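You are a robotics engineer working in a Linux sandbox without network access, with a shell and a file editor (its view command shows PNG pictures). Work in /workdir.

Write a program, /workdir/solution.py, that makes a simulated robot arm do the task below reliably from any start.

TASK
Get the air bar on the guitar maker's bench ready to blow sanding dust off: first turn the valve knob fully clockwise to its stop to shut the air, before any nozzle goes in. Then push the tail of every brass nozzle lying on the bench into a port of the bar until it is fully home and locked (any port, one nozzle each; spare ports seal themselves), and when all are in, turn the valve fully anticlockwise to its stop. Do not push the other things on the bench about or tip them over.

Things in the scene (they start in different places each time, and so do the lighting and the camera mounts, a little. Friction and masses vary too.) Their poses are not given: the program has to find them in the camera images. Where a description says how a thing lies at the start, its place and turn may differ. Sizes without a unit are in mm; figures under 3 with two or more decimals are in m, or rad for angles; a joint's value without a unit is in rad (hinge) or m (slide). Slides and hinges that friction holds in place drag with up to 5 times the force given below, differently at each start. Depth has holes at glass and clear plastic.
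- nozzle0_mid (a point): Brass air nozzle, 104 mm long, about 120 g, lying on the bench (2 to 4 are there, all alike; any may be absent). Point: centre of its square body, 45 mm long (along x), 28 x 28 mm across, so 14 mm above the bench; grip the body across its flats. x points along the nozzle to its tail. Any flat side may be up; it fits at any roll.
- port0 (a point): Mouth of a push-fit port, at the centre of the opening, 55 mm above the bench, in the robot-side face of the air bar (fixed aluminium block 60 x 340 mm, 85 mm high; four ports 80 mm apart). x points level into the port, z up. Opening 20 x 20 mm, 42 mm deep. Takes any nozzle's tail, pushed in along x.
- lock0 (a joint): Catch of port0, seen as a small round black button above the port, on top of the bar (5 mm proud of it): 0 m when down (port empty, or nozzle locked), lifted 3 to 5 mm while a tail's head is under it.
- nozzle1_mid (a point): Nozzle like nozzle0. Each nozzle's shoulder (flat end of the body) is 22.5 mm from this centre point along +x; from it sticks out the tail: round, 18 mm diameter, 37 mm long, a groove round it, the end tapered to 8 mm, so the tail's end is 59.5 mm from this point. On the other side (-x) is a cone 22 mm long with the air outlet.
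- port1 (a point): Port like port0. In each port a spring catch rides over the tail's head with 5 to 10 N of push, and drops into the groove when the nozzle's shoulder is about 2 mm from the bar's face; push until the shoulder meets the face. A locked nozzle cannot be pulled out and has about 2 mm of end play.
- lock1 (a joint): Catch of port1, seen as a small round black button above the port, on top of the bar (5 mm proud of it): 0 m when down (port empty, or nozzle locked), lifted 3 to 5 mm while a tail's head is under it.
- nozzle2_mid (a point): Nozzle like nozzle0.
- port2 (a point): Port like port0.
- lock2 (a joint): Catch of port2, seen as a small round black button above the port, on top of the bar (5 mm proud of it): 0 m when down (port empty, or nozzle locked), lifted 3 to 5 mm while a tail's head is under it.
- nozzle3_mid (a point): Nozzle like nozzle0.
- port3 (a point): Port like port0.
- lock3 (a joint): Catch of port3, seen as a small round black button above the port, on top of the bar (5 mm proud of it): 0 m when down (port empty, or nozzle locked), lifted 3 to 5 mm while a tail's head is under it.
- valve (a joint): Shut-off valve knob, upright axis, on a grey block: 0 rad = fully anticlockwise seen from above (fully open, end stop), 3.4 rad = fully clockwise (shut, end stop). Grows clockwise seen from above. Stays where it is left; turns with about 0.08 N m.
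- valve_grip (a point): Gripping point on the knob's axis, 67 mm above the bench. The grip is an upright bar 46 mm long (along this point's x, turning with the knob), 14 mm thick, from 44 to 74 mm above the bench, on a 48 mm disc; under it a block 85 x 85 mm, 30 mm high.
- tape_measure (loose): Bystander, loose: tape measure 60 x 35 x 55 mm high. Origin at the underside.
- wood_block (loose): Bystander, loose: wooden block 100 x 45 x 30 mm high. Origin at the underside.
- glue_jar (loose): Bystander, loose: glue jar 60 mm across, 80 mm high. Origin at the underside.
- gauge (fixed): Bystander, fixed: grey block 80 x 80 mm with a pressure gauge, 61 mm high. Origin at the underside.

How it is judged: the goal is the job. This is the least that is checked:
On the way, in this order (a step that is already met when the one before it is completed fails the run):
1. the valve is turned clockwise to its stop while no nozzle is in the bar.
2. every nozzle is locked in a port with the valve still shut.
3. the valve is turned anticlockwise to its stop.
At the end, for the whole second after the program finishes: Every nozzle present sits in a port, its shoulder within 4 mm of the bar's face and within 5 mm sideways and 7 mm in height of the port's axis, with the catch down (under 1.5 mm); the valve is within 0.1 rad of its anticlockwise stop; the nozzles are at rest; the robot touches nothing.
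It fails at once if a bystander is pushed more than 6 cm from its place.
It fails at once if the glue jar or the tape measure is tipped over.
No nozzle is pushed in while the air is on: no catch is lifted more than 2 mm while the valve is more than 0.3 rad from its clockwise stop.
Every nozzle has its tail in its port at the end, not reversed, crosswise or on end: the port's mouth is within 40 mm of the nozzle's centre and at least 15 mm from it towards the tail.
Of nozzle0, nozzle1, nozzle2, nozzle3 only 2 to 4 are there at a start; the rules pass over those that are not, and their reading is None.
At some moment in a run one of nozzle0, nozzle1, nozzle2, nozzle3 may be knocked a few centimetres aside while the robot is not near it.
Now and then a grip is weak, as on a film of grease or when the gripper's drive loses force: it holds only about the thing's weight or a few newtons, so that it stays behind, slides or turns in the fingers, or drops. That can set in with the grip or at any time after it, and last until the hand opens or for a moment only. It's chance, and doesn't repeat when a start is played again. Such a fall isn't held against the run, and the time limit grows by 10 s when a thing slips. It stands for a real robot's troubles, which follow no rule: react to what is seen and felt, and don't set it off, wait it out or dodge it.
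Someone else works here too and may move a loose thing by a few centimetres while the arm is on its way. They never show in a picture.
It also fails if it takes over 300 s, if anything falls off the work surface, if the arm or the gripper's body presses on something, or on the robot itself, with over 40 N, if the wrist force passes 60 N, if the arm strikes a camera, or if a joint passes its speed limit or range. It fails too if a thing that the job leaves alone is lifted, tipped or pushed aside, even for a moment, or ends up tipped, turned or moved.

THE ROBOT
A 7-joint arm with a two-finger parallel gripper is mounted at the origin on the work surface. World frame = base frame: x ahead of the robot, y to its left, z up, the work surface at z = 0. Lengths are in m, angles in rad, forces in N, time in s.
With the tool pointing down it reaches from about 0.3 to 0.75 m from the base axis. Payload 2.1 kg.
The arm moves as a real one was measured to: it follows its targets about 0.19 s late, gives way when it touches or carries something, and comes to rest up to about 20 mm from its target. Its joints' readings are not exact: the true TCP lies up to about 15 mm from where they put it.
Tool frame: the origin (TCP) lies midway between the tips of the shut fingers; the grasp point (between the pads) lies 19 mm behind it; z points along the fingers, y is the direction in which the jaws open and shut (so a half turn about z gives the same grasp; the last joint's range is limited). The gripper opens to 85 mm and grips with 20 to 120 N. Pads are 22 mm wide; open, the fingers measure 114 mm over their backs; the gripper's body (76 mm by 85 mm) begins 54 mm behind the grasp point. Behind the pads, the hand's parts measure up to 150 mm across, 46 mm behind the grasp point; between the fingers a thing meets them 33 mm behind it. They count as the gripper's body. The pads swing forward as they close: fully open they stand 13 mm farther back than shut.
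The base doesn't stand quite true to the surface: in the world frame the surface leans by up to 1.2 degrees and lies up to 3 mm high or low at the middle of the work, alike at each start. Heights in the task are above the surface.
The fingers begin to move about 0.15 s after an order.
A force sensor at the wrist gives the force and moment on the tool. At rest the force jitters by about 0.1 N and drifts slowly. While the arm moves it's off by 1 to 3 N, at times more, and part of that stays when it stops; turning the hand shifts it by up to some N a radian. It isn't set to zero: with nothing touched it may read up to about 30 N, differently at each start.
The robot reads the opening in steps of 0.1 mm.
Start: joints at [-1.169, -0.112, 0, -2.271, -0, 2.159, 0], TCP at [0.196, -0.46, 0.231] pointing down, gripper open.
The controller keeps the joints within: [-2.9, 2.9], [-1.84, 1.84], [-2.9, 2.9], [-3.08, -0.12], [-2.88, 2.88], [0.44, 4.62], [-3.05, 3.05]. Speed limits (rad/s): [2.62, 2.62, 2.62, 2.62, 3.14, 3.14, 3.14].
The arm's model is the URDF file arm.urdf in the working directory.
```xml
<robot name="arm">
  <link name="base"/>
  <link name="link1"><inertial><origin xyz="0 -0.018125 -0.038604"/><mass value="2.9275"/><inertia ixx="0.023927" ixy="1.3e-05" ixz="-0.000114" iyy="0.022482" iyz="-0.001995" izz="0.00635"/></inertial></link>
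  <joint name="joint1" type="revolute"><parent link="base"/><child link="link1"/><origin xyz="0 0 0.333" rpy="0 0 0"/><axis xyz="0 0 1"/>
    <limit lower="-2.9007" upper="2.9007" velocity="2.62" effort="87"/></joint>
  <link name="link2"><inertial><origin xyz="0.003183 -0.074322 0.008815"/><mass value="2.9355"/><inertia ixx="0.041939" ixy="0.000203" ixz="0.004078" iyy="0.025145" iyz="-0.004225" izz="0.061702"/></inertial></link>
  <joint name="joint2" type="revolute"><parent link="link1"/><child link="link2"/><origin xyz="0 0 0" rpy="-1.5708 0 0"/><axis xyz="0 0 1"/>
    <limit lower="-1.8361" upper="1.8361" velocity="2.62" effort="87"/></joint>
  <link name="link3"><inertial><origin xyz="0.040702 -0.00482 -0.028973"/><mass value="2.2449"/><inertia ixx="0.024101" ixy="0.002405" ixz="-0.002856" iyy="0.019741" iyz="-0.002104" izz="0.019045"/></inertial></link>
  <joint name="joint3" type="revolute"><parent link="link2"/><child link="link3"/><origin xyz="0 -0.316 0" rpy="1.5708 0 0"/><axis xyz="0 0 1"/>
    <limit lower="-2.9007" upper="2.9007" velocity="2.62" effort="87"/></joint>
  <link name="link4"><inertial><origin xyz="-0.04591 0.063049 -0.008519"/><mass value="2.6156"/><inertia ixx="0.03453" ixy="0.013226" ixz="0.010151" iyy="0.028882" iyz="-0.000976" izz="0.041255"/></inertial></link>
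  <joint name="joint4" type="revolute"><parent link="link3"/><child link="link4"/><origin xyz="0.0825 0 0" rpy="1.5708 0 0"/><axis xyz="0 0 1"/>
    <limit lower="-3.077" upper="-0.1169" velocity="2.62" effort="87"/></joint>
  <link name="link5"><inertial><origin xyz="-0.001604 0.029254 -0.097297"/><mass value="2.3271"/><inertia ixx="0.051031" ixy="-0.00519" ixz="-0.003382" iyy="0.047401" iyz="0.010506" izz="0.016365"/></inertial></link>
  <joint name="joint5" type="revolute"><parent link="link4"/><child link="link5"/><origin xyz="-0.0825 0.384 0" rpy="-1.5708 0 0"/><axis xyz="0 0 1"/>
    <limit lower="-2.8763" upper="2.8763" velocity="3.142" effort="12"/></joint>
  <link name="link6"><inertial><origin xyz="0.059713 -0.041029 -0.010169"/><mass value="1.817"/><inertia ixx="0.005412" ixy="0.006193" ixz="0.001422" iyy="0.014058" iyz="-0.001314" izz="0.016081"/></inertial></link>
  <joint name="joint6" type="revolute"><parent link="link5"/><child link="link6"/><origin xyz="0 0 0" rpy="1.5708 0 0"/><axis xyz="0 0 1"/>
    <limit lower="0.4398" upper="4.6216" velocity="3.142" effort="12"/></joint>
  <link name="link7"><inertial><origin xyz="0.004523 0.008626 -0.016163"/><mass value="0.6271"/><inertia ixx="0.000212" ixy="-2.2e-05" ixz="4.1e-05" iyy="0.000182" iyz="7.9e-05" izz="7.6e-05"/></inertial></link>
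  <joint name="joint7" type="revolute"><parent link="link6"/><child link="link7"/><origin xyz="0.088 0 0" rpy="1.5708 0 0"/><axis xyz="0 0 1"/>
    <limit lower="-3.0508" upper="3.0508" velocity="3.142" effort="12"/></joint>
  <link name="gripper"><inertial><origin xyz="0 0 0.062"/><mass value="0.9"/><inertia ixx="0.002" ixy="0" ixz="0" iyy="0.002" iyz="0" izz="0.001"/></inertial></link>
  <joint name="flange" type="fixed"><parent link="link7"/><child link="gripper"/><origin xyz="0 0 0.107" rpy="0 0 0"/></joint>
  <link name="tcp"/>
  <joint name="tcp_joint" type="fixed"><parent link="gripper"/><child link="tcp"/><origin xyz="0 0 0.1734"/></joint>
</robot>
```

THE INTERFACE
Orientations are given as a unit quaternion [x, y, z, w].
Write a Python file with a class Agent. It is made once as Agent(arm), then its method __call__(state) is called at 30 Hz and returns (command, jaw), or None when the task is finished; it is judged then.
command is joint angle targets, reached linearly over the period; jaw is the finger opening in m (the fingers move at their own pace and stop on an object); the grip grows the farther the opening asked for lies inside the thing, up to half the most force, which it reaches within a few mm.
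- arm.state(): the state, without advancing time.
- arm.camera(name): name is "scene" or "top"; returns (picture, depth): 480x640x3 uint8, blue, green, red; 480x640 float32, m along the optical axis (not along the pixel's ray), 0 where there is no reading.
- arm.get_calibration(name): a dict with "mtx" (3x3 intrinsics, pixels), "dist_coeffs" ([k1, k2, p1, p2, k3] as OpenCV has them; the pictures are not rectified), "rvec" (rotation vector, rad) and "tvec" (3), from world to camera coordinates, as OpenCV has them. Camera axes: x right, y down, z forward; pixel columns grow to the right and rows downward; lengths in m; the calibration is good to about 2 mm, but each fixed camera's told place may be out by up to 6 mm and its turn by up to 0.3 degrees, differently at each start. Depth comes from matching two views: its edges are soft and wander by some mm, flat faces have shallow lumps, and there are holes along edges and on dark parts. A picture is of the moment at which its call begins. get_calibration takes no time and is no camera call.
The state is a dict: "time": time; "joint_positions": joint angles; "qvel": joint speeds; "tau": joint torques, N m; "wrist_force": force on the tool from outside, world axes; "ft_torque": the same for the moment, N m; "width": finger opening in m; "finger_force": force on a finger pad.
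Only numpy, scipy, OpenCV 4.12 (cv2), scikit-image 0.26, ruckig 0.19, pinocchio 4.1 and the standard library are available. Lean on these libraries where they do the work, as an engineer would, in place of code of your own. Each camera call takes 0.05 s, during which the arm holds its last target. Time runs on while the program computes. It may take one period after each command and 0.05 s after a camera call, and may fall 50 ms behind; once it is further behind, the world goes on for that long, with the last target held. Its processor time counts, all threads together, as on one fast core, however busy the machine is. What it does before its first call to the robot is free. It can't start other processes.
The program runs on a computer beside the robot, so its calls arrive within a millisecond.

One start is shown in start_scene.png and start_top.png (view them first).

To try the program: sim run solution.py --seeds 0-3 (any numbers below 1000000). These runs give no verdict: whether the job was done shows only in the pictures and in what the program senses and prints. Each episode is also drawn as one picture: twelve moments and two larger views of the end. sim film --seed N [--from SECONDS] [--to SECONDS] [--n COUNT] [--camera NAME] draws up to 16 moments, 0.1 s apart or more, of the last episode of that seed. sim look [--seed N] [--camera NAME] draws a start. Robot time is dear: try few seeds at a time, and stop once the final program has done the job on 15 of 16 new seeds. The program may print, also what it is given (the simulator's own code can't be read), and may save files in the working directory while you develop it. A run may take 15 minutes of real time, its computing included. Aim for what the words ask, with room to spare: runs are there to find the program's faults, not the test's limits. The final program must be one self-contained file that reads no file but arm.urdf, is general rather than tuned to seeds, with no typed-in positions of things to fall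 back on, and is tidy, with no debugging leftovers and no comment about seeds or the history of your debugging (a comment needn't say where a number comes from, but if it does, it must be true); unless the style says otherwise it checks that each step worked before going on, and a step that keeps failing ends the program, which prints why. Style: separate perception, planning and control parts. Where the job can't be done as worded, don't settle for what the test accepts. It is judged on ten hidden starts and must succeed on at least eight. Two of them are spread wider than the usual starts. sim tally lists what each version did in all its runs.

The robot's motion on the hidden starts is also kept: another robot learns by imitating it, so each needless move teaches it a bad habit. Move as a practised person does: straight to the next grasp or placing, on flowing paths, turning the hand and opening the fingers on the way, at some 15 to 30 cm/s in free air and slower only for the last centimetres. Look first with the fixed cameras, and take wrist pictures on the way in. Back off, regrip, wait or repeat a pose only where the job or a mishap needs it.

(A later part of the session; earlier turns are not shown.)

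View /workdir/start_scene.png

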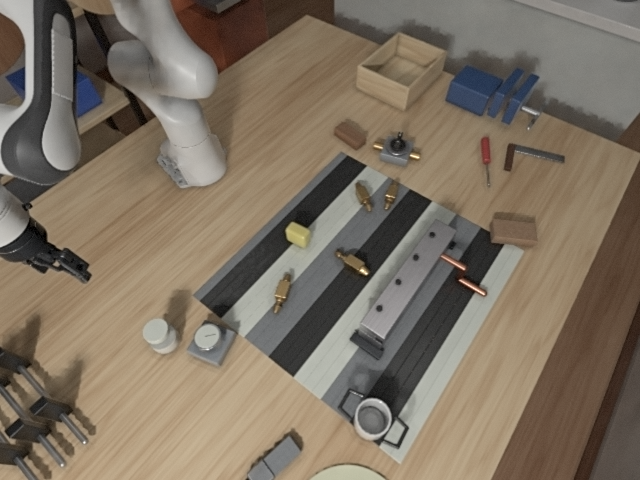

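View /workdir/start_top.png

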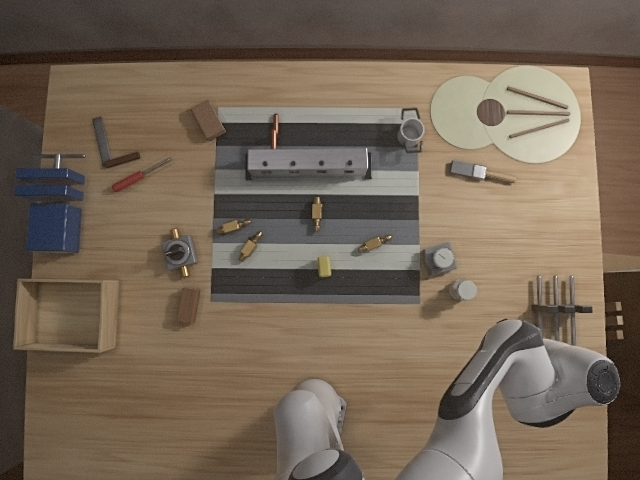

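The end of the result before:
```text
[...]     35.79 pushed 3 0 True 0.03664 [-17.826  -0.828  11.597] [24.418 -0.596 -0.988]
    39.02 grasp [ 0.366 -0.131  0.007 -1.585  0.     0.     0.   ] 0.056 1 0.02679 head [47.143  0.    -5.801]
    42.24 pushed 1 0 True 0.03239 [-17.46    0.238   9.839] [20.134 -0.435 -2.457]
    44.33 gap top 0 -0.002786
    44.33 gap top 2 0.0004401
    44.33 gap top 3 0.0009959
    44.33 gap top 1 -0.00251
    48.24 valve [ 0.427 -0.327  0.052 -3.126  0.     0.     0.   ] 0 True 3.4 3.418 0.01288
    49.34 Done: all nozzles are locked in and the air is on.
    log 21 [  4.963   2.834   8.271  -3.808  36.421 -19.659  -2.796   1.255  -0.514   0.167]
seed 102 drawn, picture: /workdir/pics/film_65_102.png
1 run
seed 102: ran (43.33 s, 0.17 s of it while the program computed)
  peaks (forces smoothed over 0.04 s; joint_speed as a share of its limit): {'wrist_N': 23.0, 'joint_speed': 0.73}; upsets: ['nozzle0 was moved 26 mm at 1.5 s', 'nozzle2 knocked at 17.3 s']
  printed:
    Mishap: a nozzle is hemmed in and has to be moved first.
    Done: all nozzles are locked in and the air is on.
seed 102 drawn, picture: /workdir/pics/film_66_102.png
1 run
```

```bash
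cd /workdir; md5sum solution.py; sim run solution.py --seeds 200-203 | grep -v "printed\|drawn"
```

```bash
cd /workdir; sim run solution.py --seeds 204-207 | grep -v "printed\|drawn"
```

```text
a7426236733d5f415800db1a85ad44a2  solution.py
seed 200: ran (27.01 s, 0.23 s of it while the program computed)
  peaks (forces smoothed over 0.04 s; joint_speed as a share of its limit): {'wrist_N': 22.44, 'joint_speed': 0.58}
    Done: all nozzles are locked in and the air is on.
seed 201: ran (31.35 s, 0.17 s of it while the program computed)
  peaks (forces smoothed over 0.04 s; joint_speed as a share of its limit): {'wrist_N': 22.97, 'joint_speed': 0.77}; upsets: ['nozzle2 knocked at 17.7 s']
    Mishap: a nozzle slipped in the fingers on its way in.
    Done: all nozzles are locked in and the air is on.
seed 202: ran (26.77 s, 0.12 s of it while the program computed)
  peaks (forces smoothed over 0.04 s; joint_speed as a share of its limit): {'wrist_N': 23.15, 'joint_speed': 0.74}
    Done: all nozzles are locked in and the air is on.
seed 203: ran (33.92 s, 0.18 s of it while the program computed)
  peaks (forces smoothed over 0.04 s; joint_speed as a share of its limit): {'wrist_N': 23.07, 'joint_speed': 0.7}; upsets: ['nozzle0 was moved 23 mm at 3.0 s', 'nozzle3 knocked at 15.7 s']
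    Mishap: a nozzle is no longer where it lay.
    Done: all nozzles are locked in and the air is on.
4 run
```

```text
seed 204: ran (35.12 s, 0.15 s of it while the program computed)
  peaks (forces smoothed over 0.04 s; joint_speed as a share of its limit): {'wrist_N': 23.22, 'joint_speed': 0.74}; upsets: ['nozzle0 knocked at 25.5 s']
    Done: all nozzles are locked in and the air is on.
seed 205: ran (40.6 s, 0.17 s of it while the program computed)
  peaks (forces smoothed over 0.04 s; joint_speed as a share of its limit): {'wrist_N': 23.85, 'joint_speed': 0.75}; upsets: ['nozzle0 was moved 21 mm at 2.2 s', 'nozzle0 knocked at 19.6 s']
    Done: all nozzles are locked in and the air is on.
seed 206: ran (42.43 s, 0.3 s of it while the program computed)
  peaks (forces smoothed over 0.04 s; joint_speed as a share of its limit): {'wrist_N': 22.89, 'joint_speed': 0.72}; upsets: ['nozzle0 was moved 22 mm at 7.2 s']
    Mishap: a nozzle is no longer where it lay.
    Done: all nozzles are locked in and the air is on.
seed 207: ran (37.95 s, 0.15 s of it while the program computed)
  peaks (forces smoothed over 0.04 s; joint_speed as a share of its limit): {'wrist_N': 22.47, 'joint_speed': 0.73}; upsets: ['nozzle0 was moved 16 mm at 1.3 s']
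    Done: all nozzles are locked in and the air is on.
4 run
```

```bash
cd /workdir && md5sum solution.py && sim run solution.py --seeds 208-211 2>&1 | tail -60
```

```text
a7426236733d5f415800db1a85ad44a2  solution.py
seed 208: ran (41.88 s, 0.24 s of it while the program computed)
  peaks (forces smoothed over 0.04 s; joint_speed as a share of its limit): {'wrist_N': 22.94, 'joint_speed': 0.74}; upsets: ['nozzle0 knocked at 34.6 s']
  printed:
    Done: all nozzles are locked in and the air is on.
seed 209: ran (33.14 s, 0.14 s of it while the program computed)
  peaks (forces smoothed over 0.04 s; joint_speed as a share of its limit): {'wrist_N': 21.97, 'joint_speed': 0.74}
  printed:
    Done: all nozzles are locked in and the air is on.
seed 210: ran (27.41 s, 0.16 s of it while the program computed)
  peaks (forces smoothed over 0.04 s; joint_speed as a share of its limit): {'wrist_N': 22.58, 'joint_speed': 0.78}; upsets: ['nozzle1 was moved 23 mm at 5.6 s']
  printed:
    Done: all nozzles are locked in and the air is on.
seed 211: ran (41.51 s, 0.17 s of it while the program computed)
  peaks (forces smoothed over 0.04 s; joint_speed as a share of its limit): {'wrist_N': 22.45, 'joint_speed': 0.67}; upsets: ['nozzle0 was moved 22 mm at 2.7 s', 'nozzle3 knocked at 34.3 s']
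  printed:
    Mishap: a nozzle is no longer where it lay.
    Done: all nozzles are locked in and the air is on.
seed 208 drawn, picture: /workdir/pics/film_78_208.png
seed 209 drawn, picture: /workdir/pics/film_78_209.png
seed 210 drawn, picture: /workdir/pics/film_78_210.png
seed 211 drawn, picture: /workdir/pics/film_78_211.png
4 run
```

```bash
cd /workdir && sim run solution.py --seeds 212-215 2>&1 | tail -60; ls pics | grep -E '_2[01][0-9]\.png'
```

```text
seed 212: ran (31.91 s, 0.11 s of it while the program computed)
  peaks (forces smoothed over 0.04 s; joint_speed as a share of its limit): {'wrist_N': 21.83, 'joint_speed': 0.74}
  printed:
    Done: all nozzles are locked in and the air is on.
seed 213: ran (30.9 s, 0.13 s of it while the program computed)
  peaks (forces smoothed over 0.04 s; joint_speed as a share of its limit): {'wrist_N': 22.96, 'joint_speed': 0.74}
  printed:
    Done: all nozzles are locked in and the air is on.
seed 214: ran (36.49 s, 0.16 s of it while the program computed)
  peaks (forces smoothed over 0.04 s; joint_speed as a share of its limit): {'wrist_N': 23.34, 'joint_speed': 0.77}; upsets: ['nozzle0 was moved 24 mm at 2.0 s', 'nozzle3 knocked at 23.4 s']
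  printed:
    Done: all nozzles are locked in and the air is on.
seed 215: ran (42.08 s, 0.26 s of it while the program computed)
  peaks (forces smoothed over 0.04 s; joint_speed as a share of its limit): {'wrist_N': 23.52, 'joint_speed': 0.64}; upsets: ['nozzle0 was moved 25 mm at 2.4 s']
  printed:
    Done: all nozzles are locked in and the air is on.
seed 212 drawn, picture: /workdir/pics/film_82_212.png
seed 213 drawn, picture: /workdir/pics/film_82_213.png
seed 214 drawn, picture: /workdir/pics/film_82_214.png
seed 215 drawn, picture: /workdir/pics/film_82_215.png
4 run
film_70_200.png
film_70_201.png
film_70_202.png
film_70_203.png
film_74_204.png
film_74_205.png
film_74_206.png
film_74_207.png
film_78_208.png
film_78_209.png
film_78_210.png
film_78_211.png
film_82_212.png
film_82_213.png
film_82_214.png
film_82_215.png
```

```bash
cd /workdir && python3 -c "
import cv2,glob,numpy as np
fs=sorted(glob.glob('pics/film_*_2[01][0-9].png'),key=lambda f:f[-7:])
for g in range(4):
    rows=[]
    for f in fs[4*g:4*g+4]:
        im=cv2.imread(f); c=im[-450:].copy()
        cv2.putText(c,f[-7:-4],(10,60),0,1,(0,0,255),2); rows.append(c)
    cv2.imwrite(f'end{g}.png',np.vstack(rows))
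print(im.shape)
"
```

View /workdir/end0.png

```text
(1125, 1200, 3)
```

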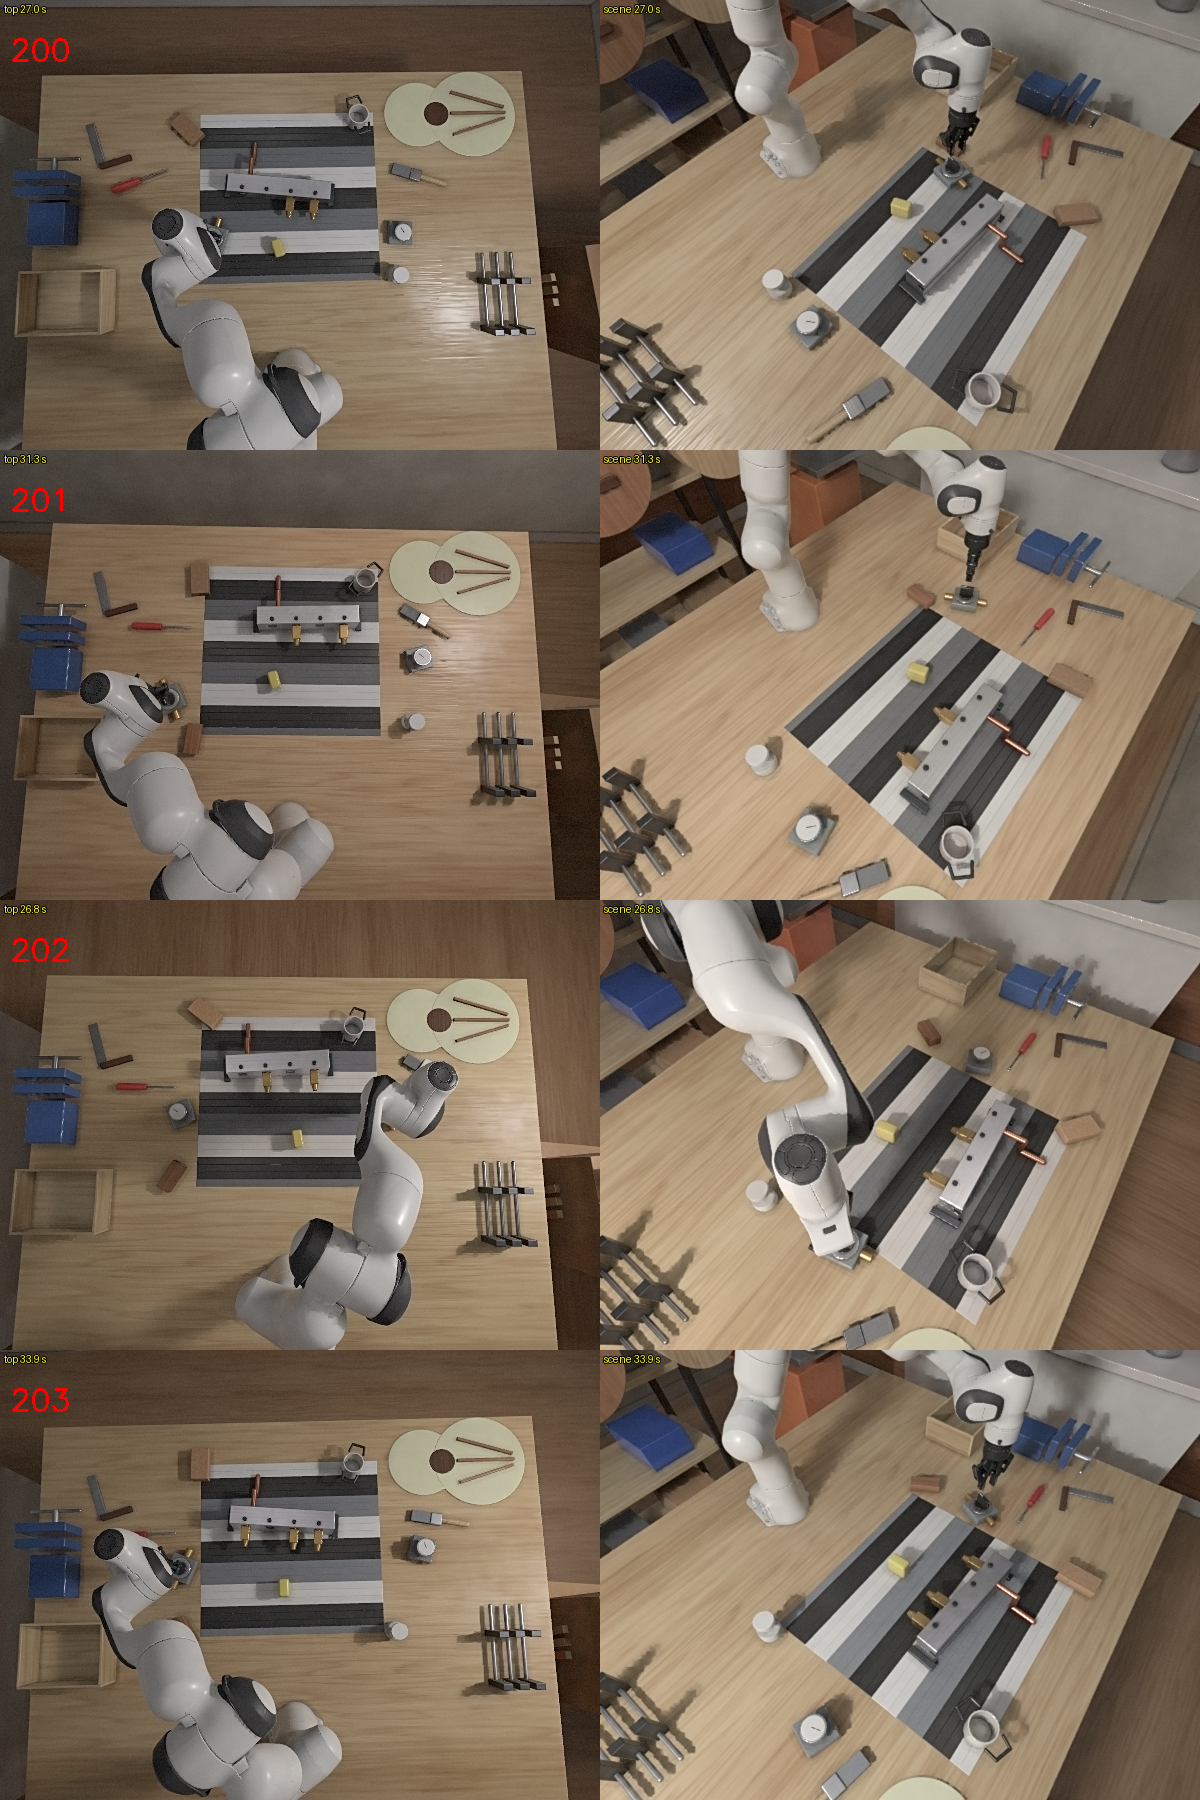

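View /workdir/end1.png

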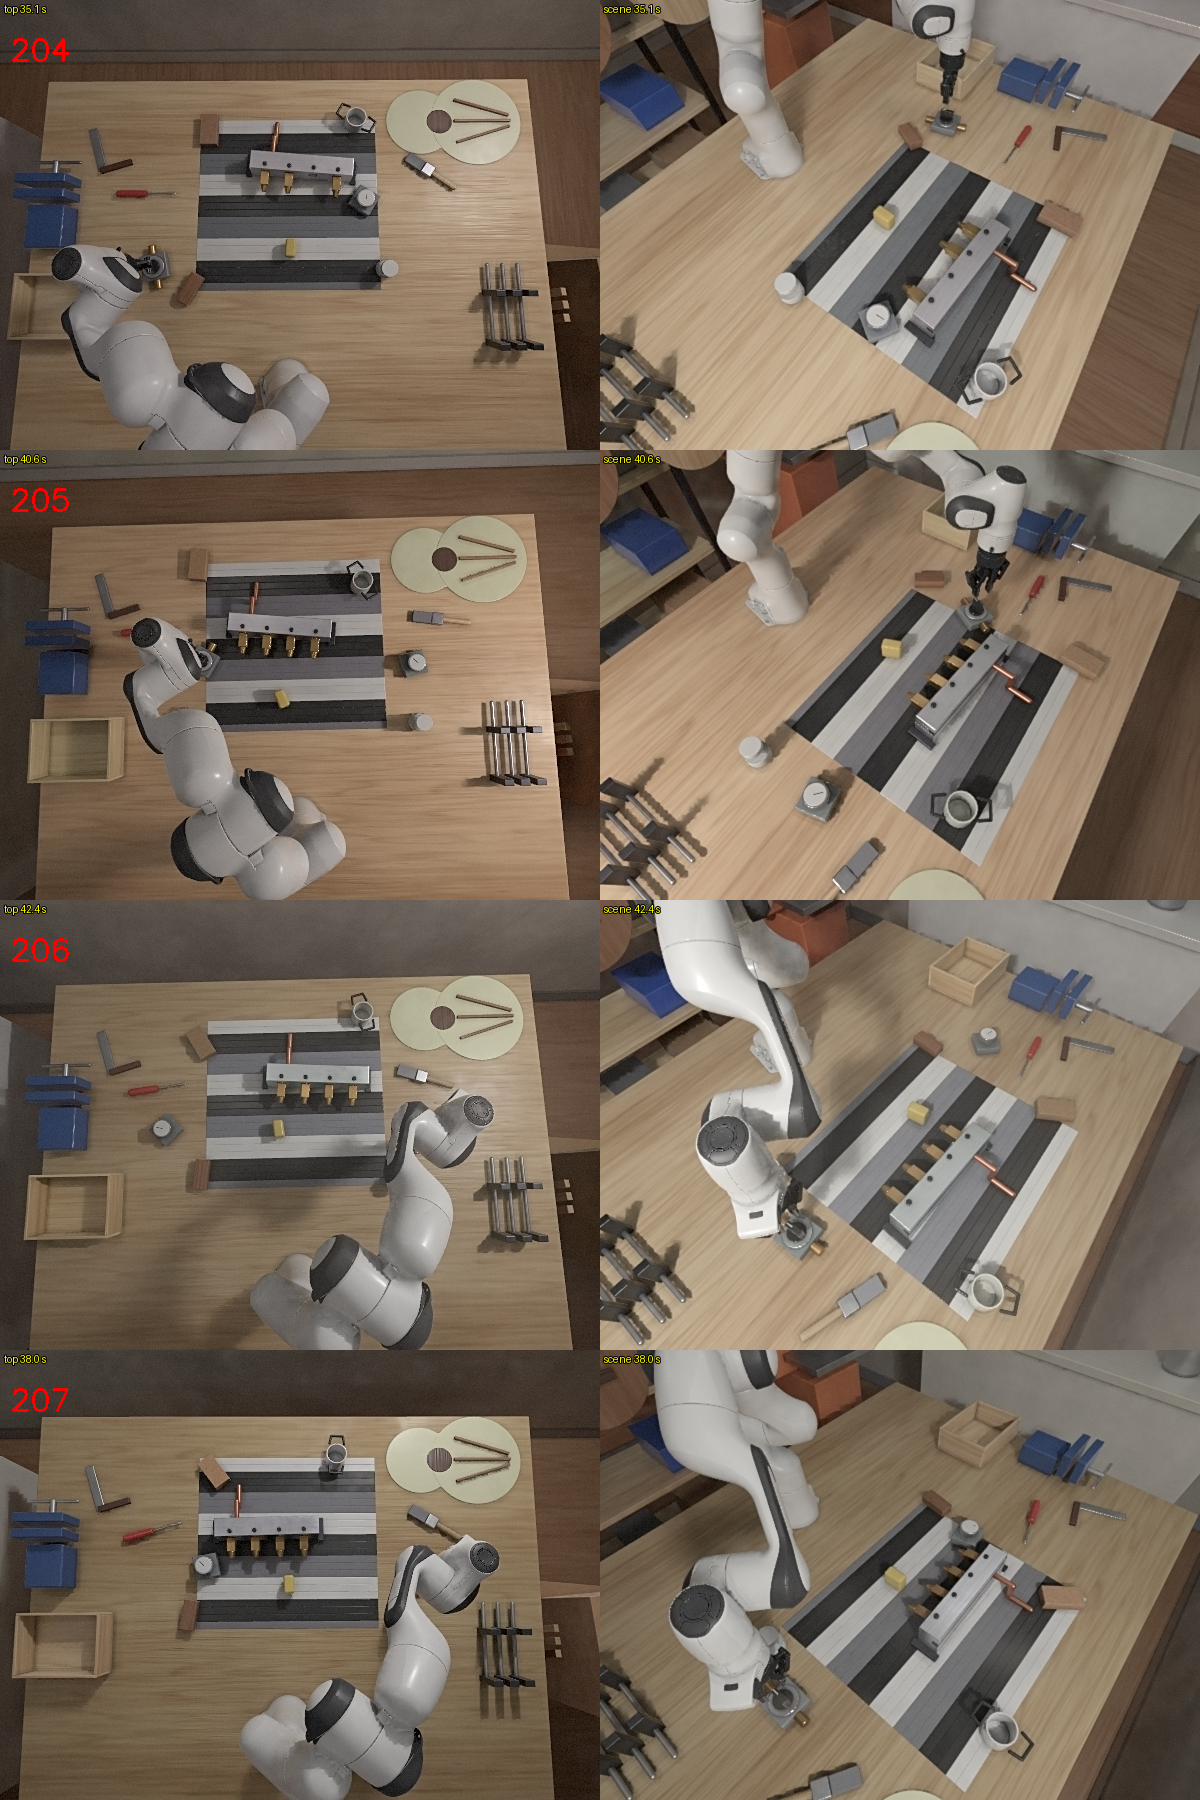

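View /workdir/end2.png

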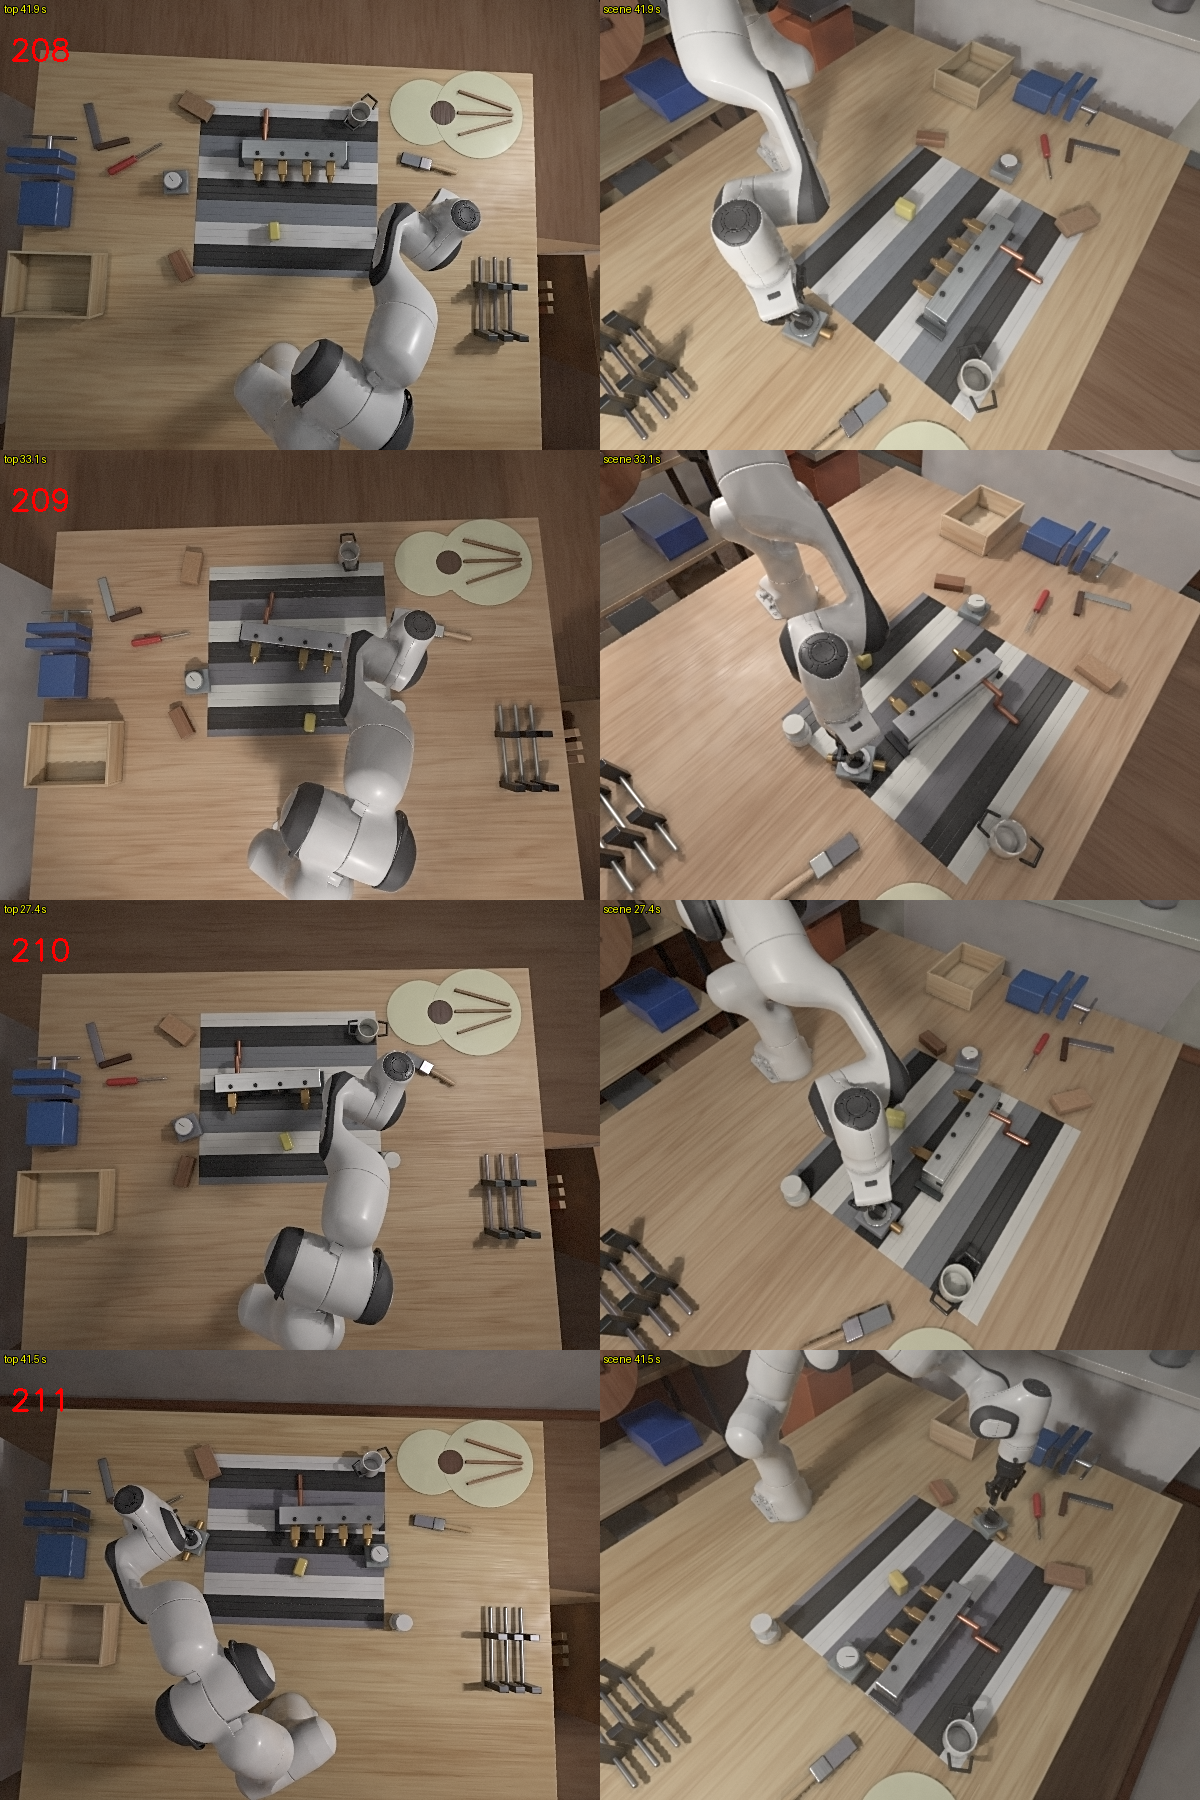

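View /workdir/end3.png

```bash
cd /workdir && md5sum solution.py; awk 'length>120' solution.py | wc -l; grep -n -i -E 'dbg|seed|debug|pickle|open\(|todo|hack' solution.py; grep -n -E '^(import|from) |print\(' solution.py; wc -l solution.py; sim tally
```

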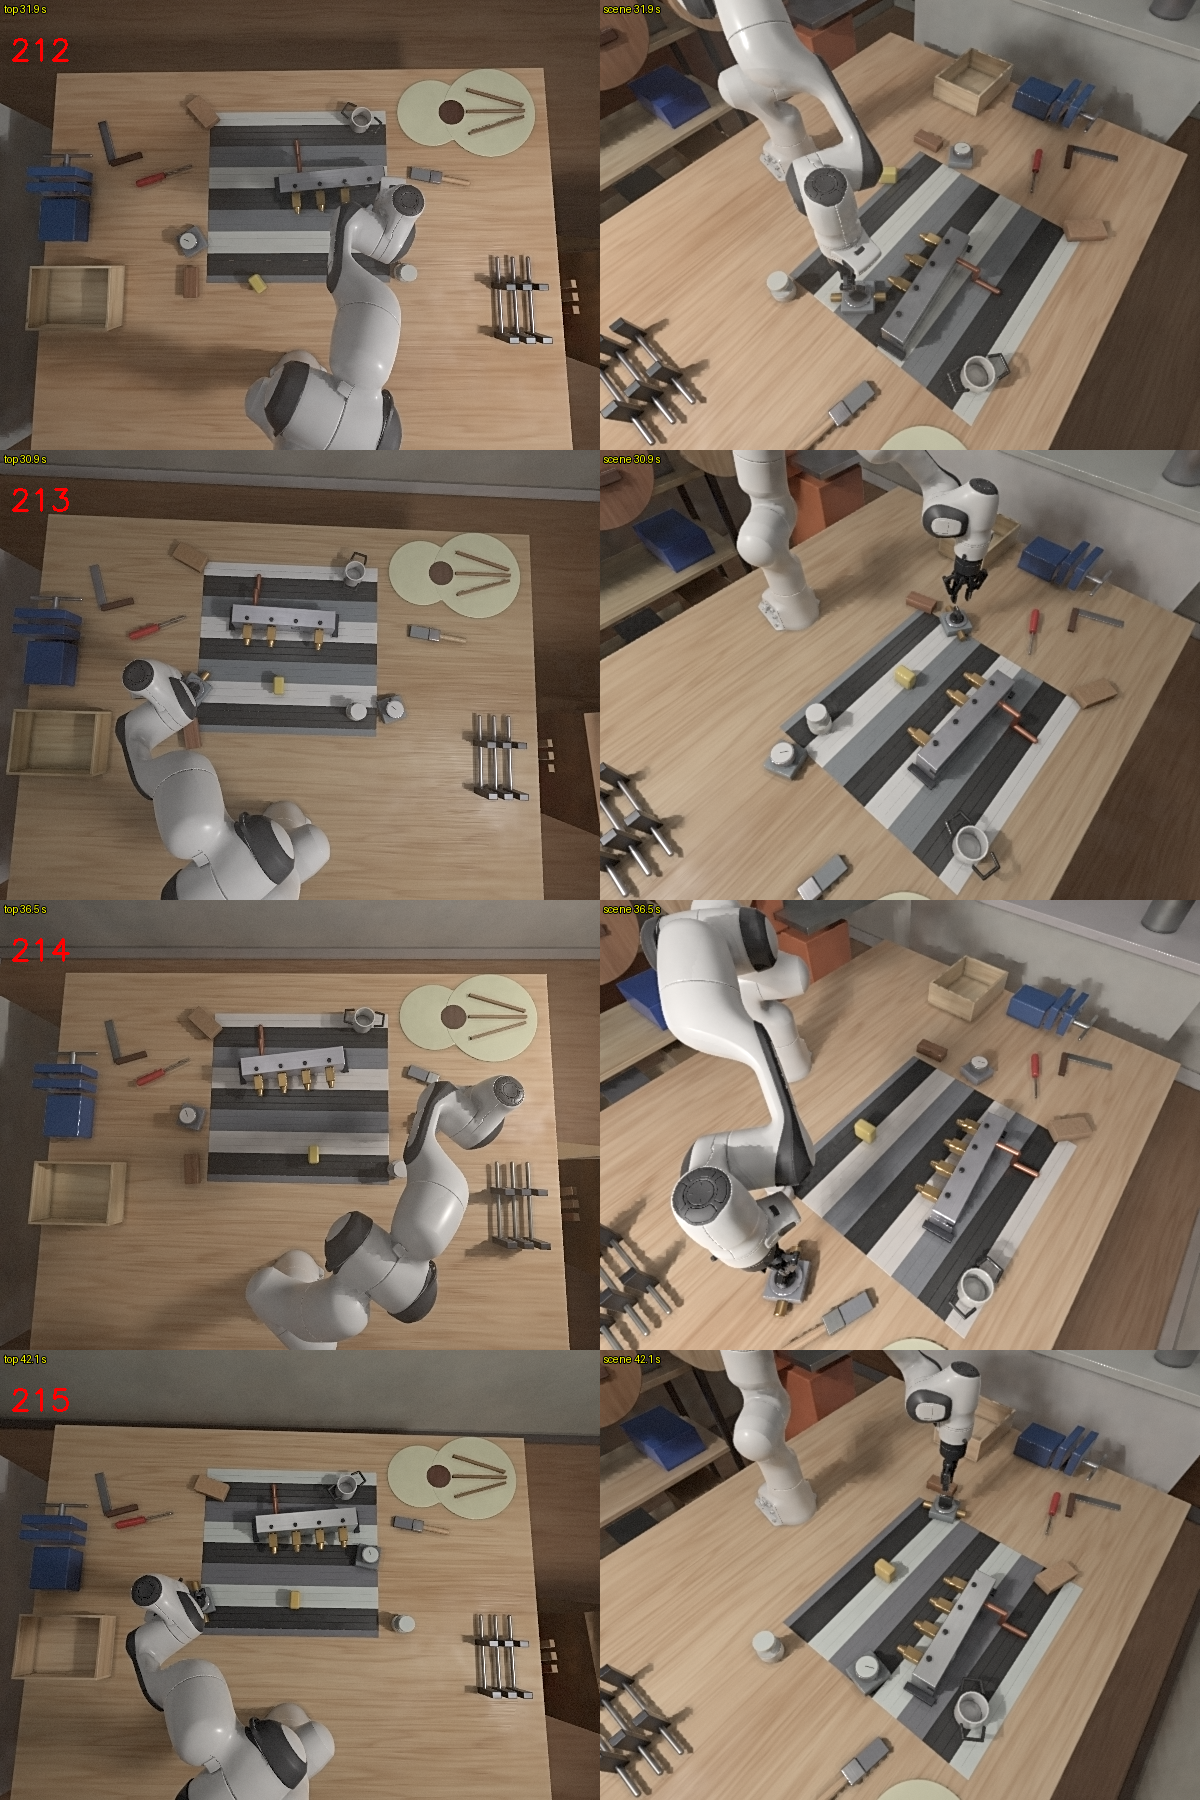

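```text
a7426236733d5f415800db1a85ad44a2  solution.py
0
8:from collections import deque
9:from dataclasses import dataclass
11:import cv2
12:import numpy as np
13:import pinocchio as pin
14:from scipy import ndimage
15:from scipy.optimize import least_squares
1067:        print(f"Mishap: {mishap}.")
1160:            print("The knob is not surely at its stop; taking a new grip.")
1430:            print("Done: all nozzles are locked in and the air is on.")
1433:            print(f"Giving up: {error}.")
1435 solution.py
versions 1-7: 18 runs
version 8, grab.py: 24 runs, on seeds 12-35; peak wrist force 0 N, highest fall 0 mm, largest shift of a thing to be left alone 0 mm
version 9, dev.py: 4 runs, on seeds 14-17; peak wrist force 24 N, highest fall 1 mm, largest shift of a thing to be left alone 6 mm
version 10, dev.py: 7 runs, on seeds 14,36-41; peak wrist force 24 N, highest fall 1 mm, largest shift of a thing to be left alone 0 mm
version 11, dev2.py: 2 runs, on seeds 42-43; peak wrist force 23 N, highest fall 66 mm, largest shift of a thing to be left alone 0 mm
version 12, dev2.py: 1 runs, on seeds 44; peak wrist force 25 N, highest fall 6 mm, largest shift of a thing to be left alone 0 mm
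version 13, dev2.py: 1 runs, on seeds 45; peak wrist force 24 N, highest fall 1 mm, largest shift of a thing to be left alone 0 mm
version 14, solution.py: 4 runs, on seeds 100-103; peak wrist force 68 N, highest fall 2 mm, largest shift of a thing to be left alone 0 mm
version 15, dev2.py: 1 runs, on seeds 100; peak wrist force 62 N, highest fall 0 mm, largest shift of a thing to be left alone 0 mm
version 16, dev2.py: 1 runs, on seeds 102; peak wrist force 24 N, highest fall 1 mm, largest shift of a thing to be left alone 0 mm
version 17, dev.py: 1 runs, on seeds 100; peak wrist force 23 N, highest fall 1 mm, largest shift of a thing to be left alone 0 mm
version 18, dev2.py: 1 runs, on seeds 102; peak wrist force 22 N, highest fall 0 mm, largest shift of a thing to be left alone 0 mm
version 19, solution.py as it stands: 17 runs, on seeds 102,200-215; peak wrist force 24 N, highest fall 1 mm, largest shift of a thing to be left alone 0 mm
```

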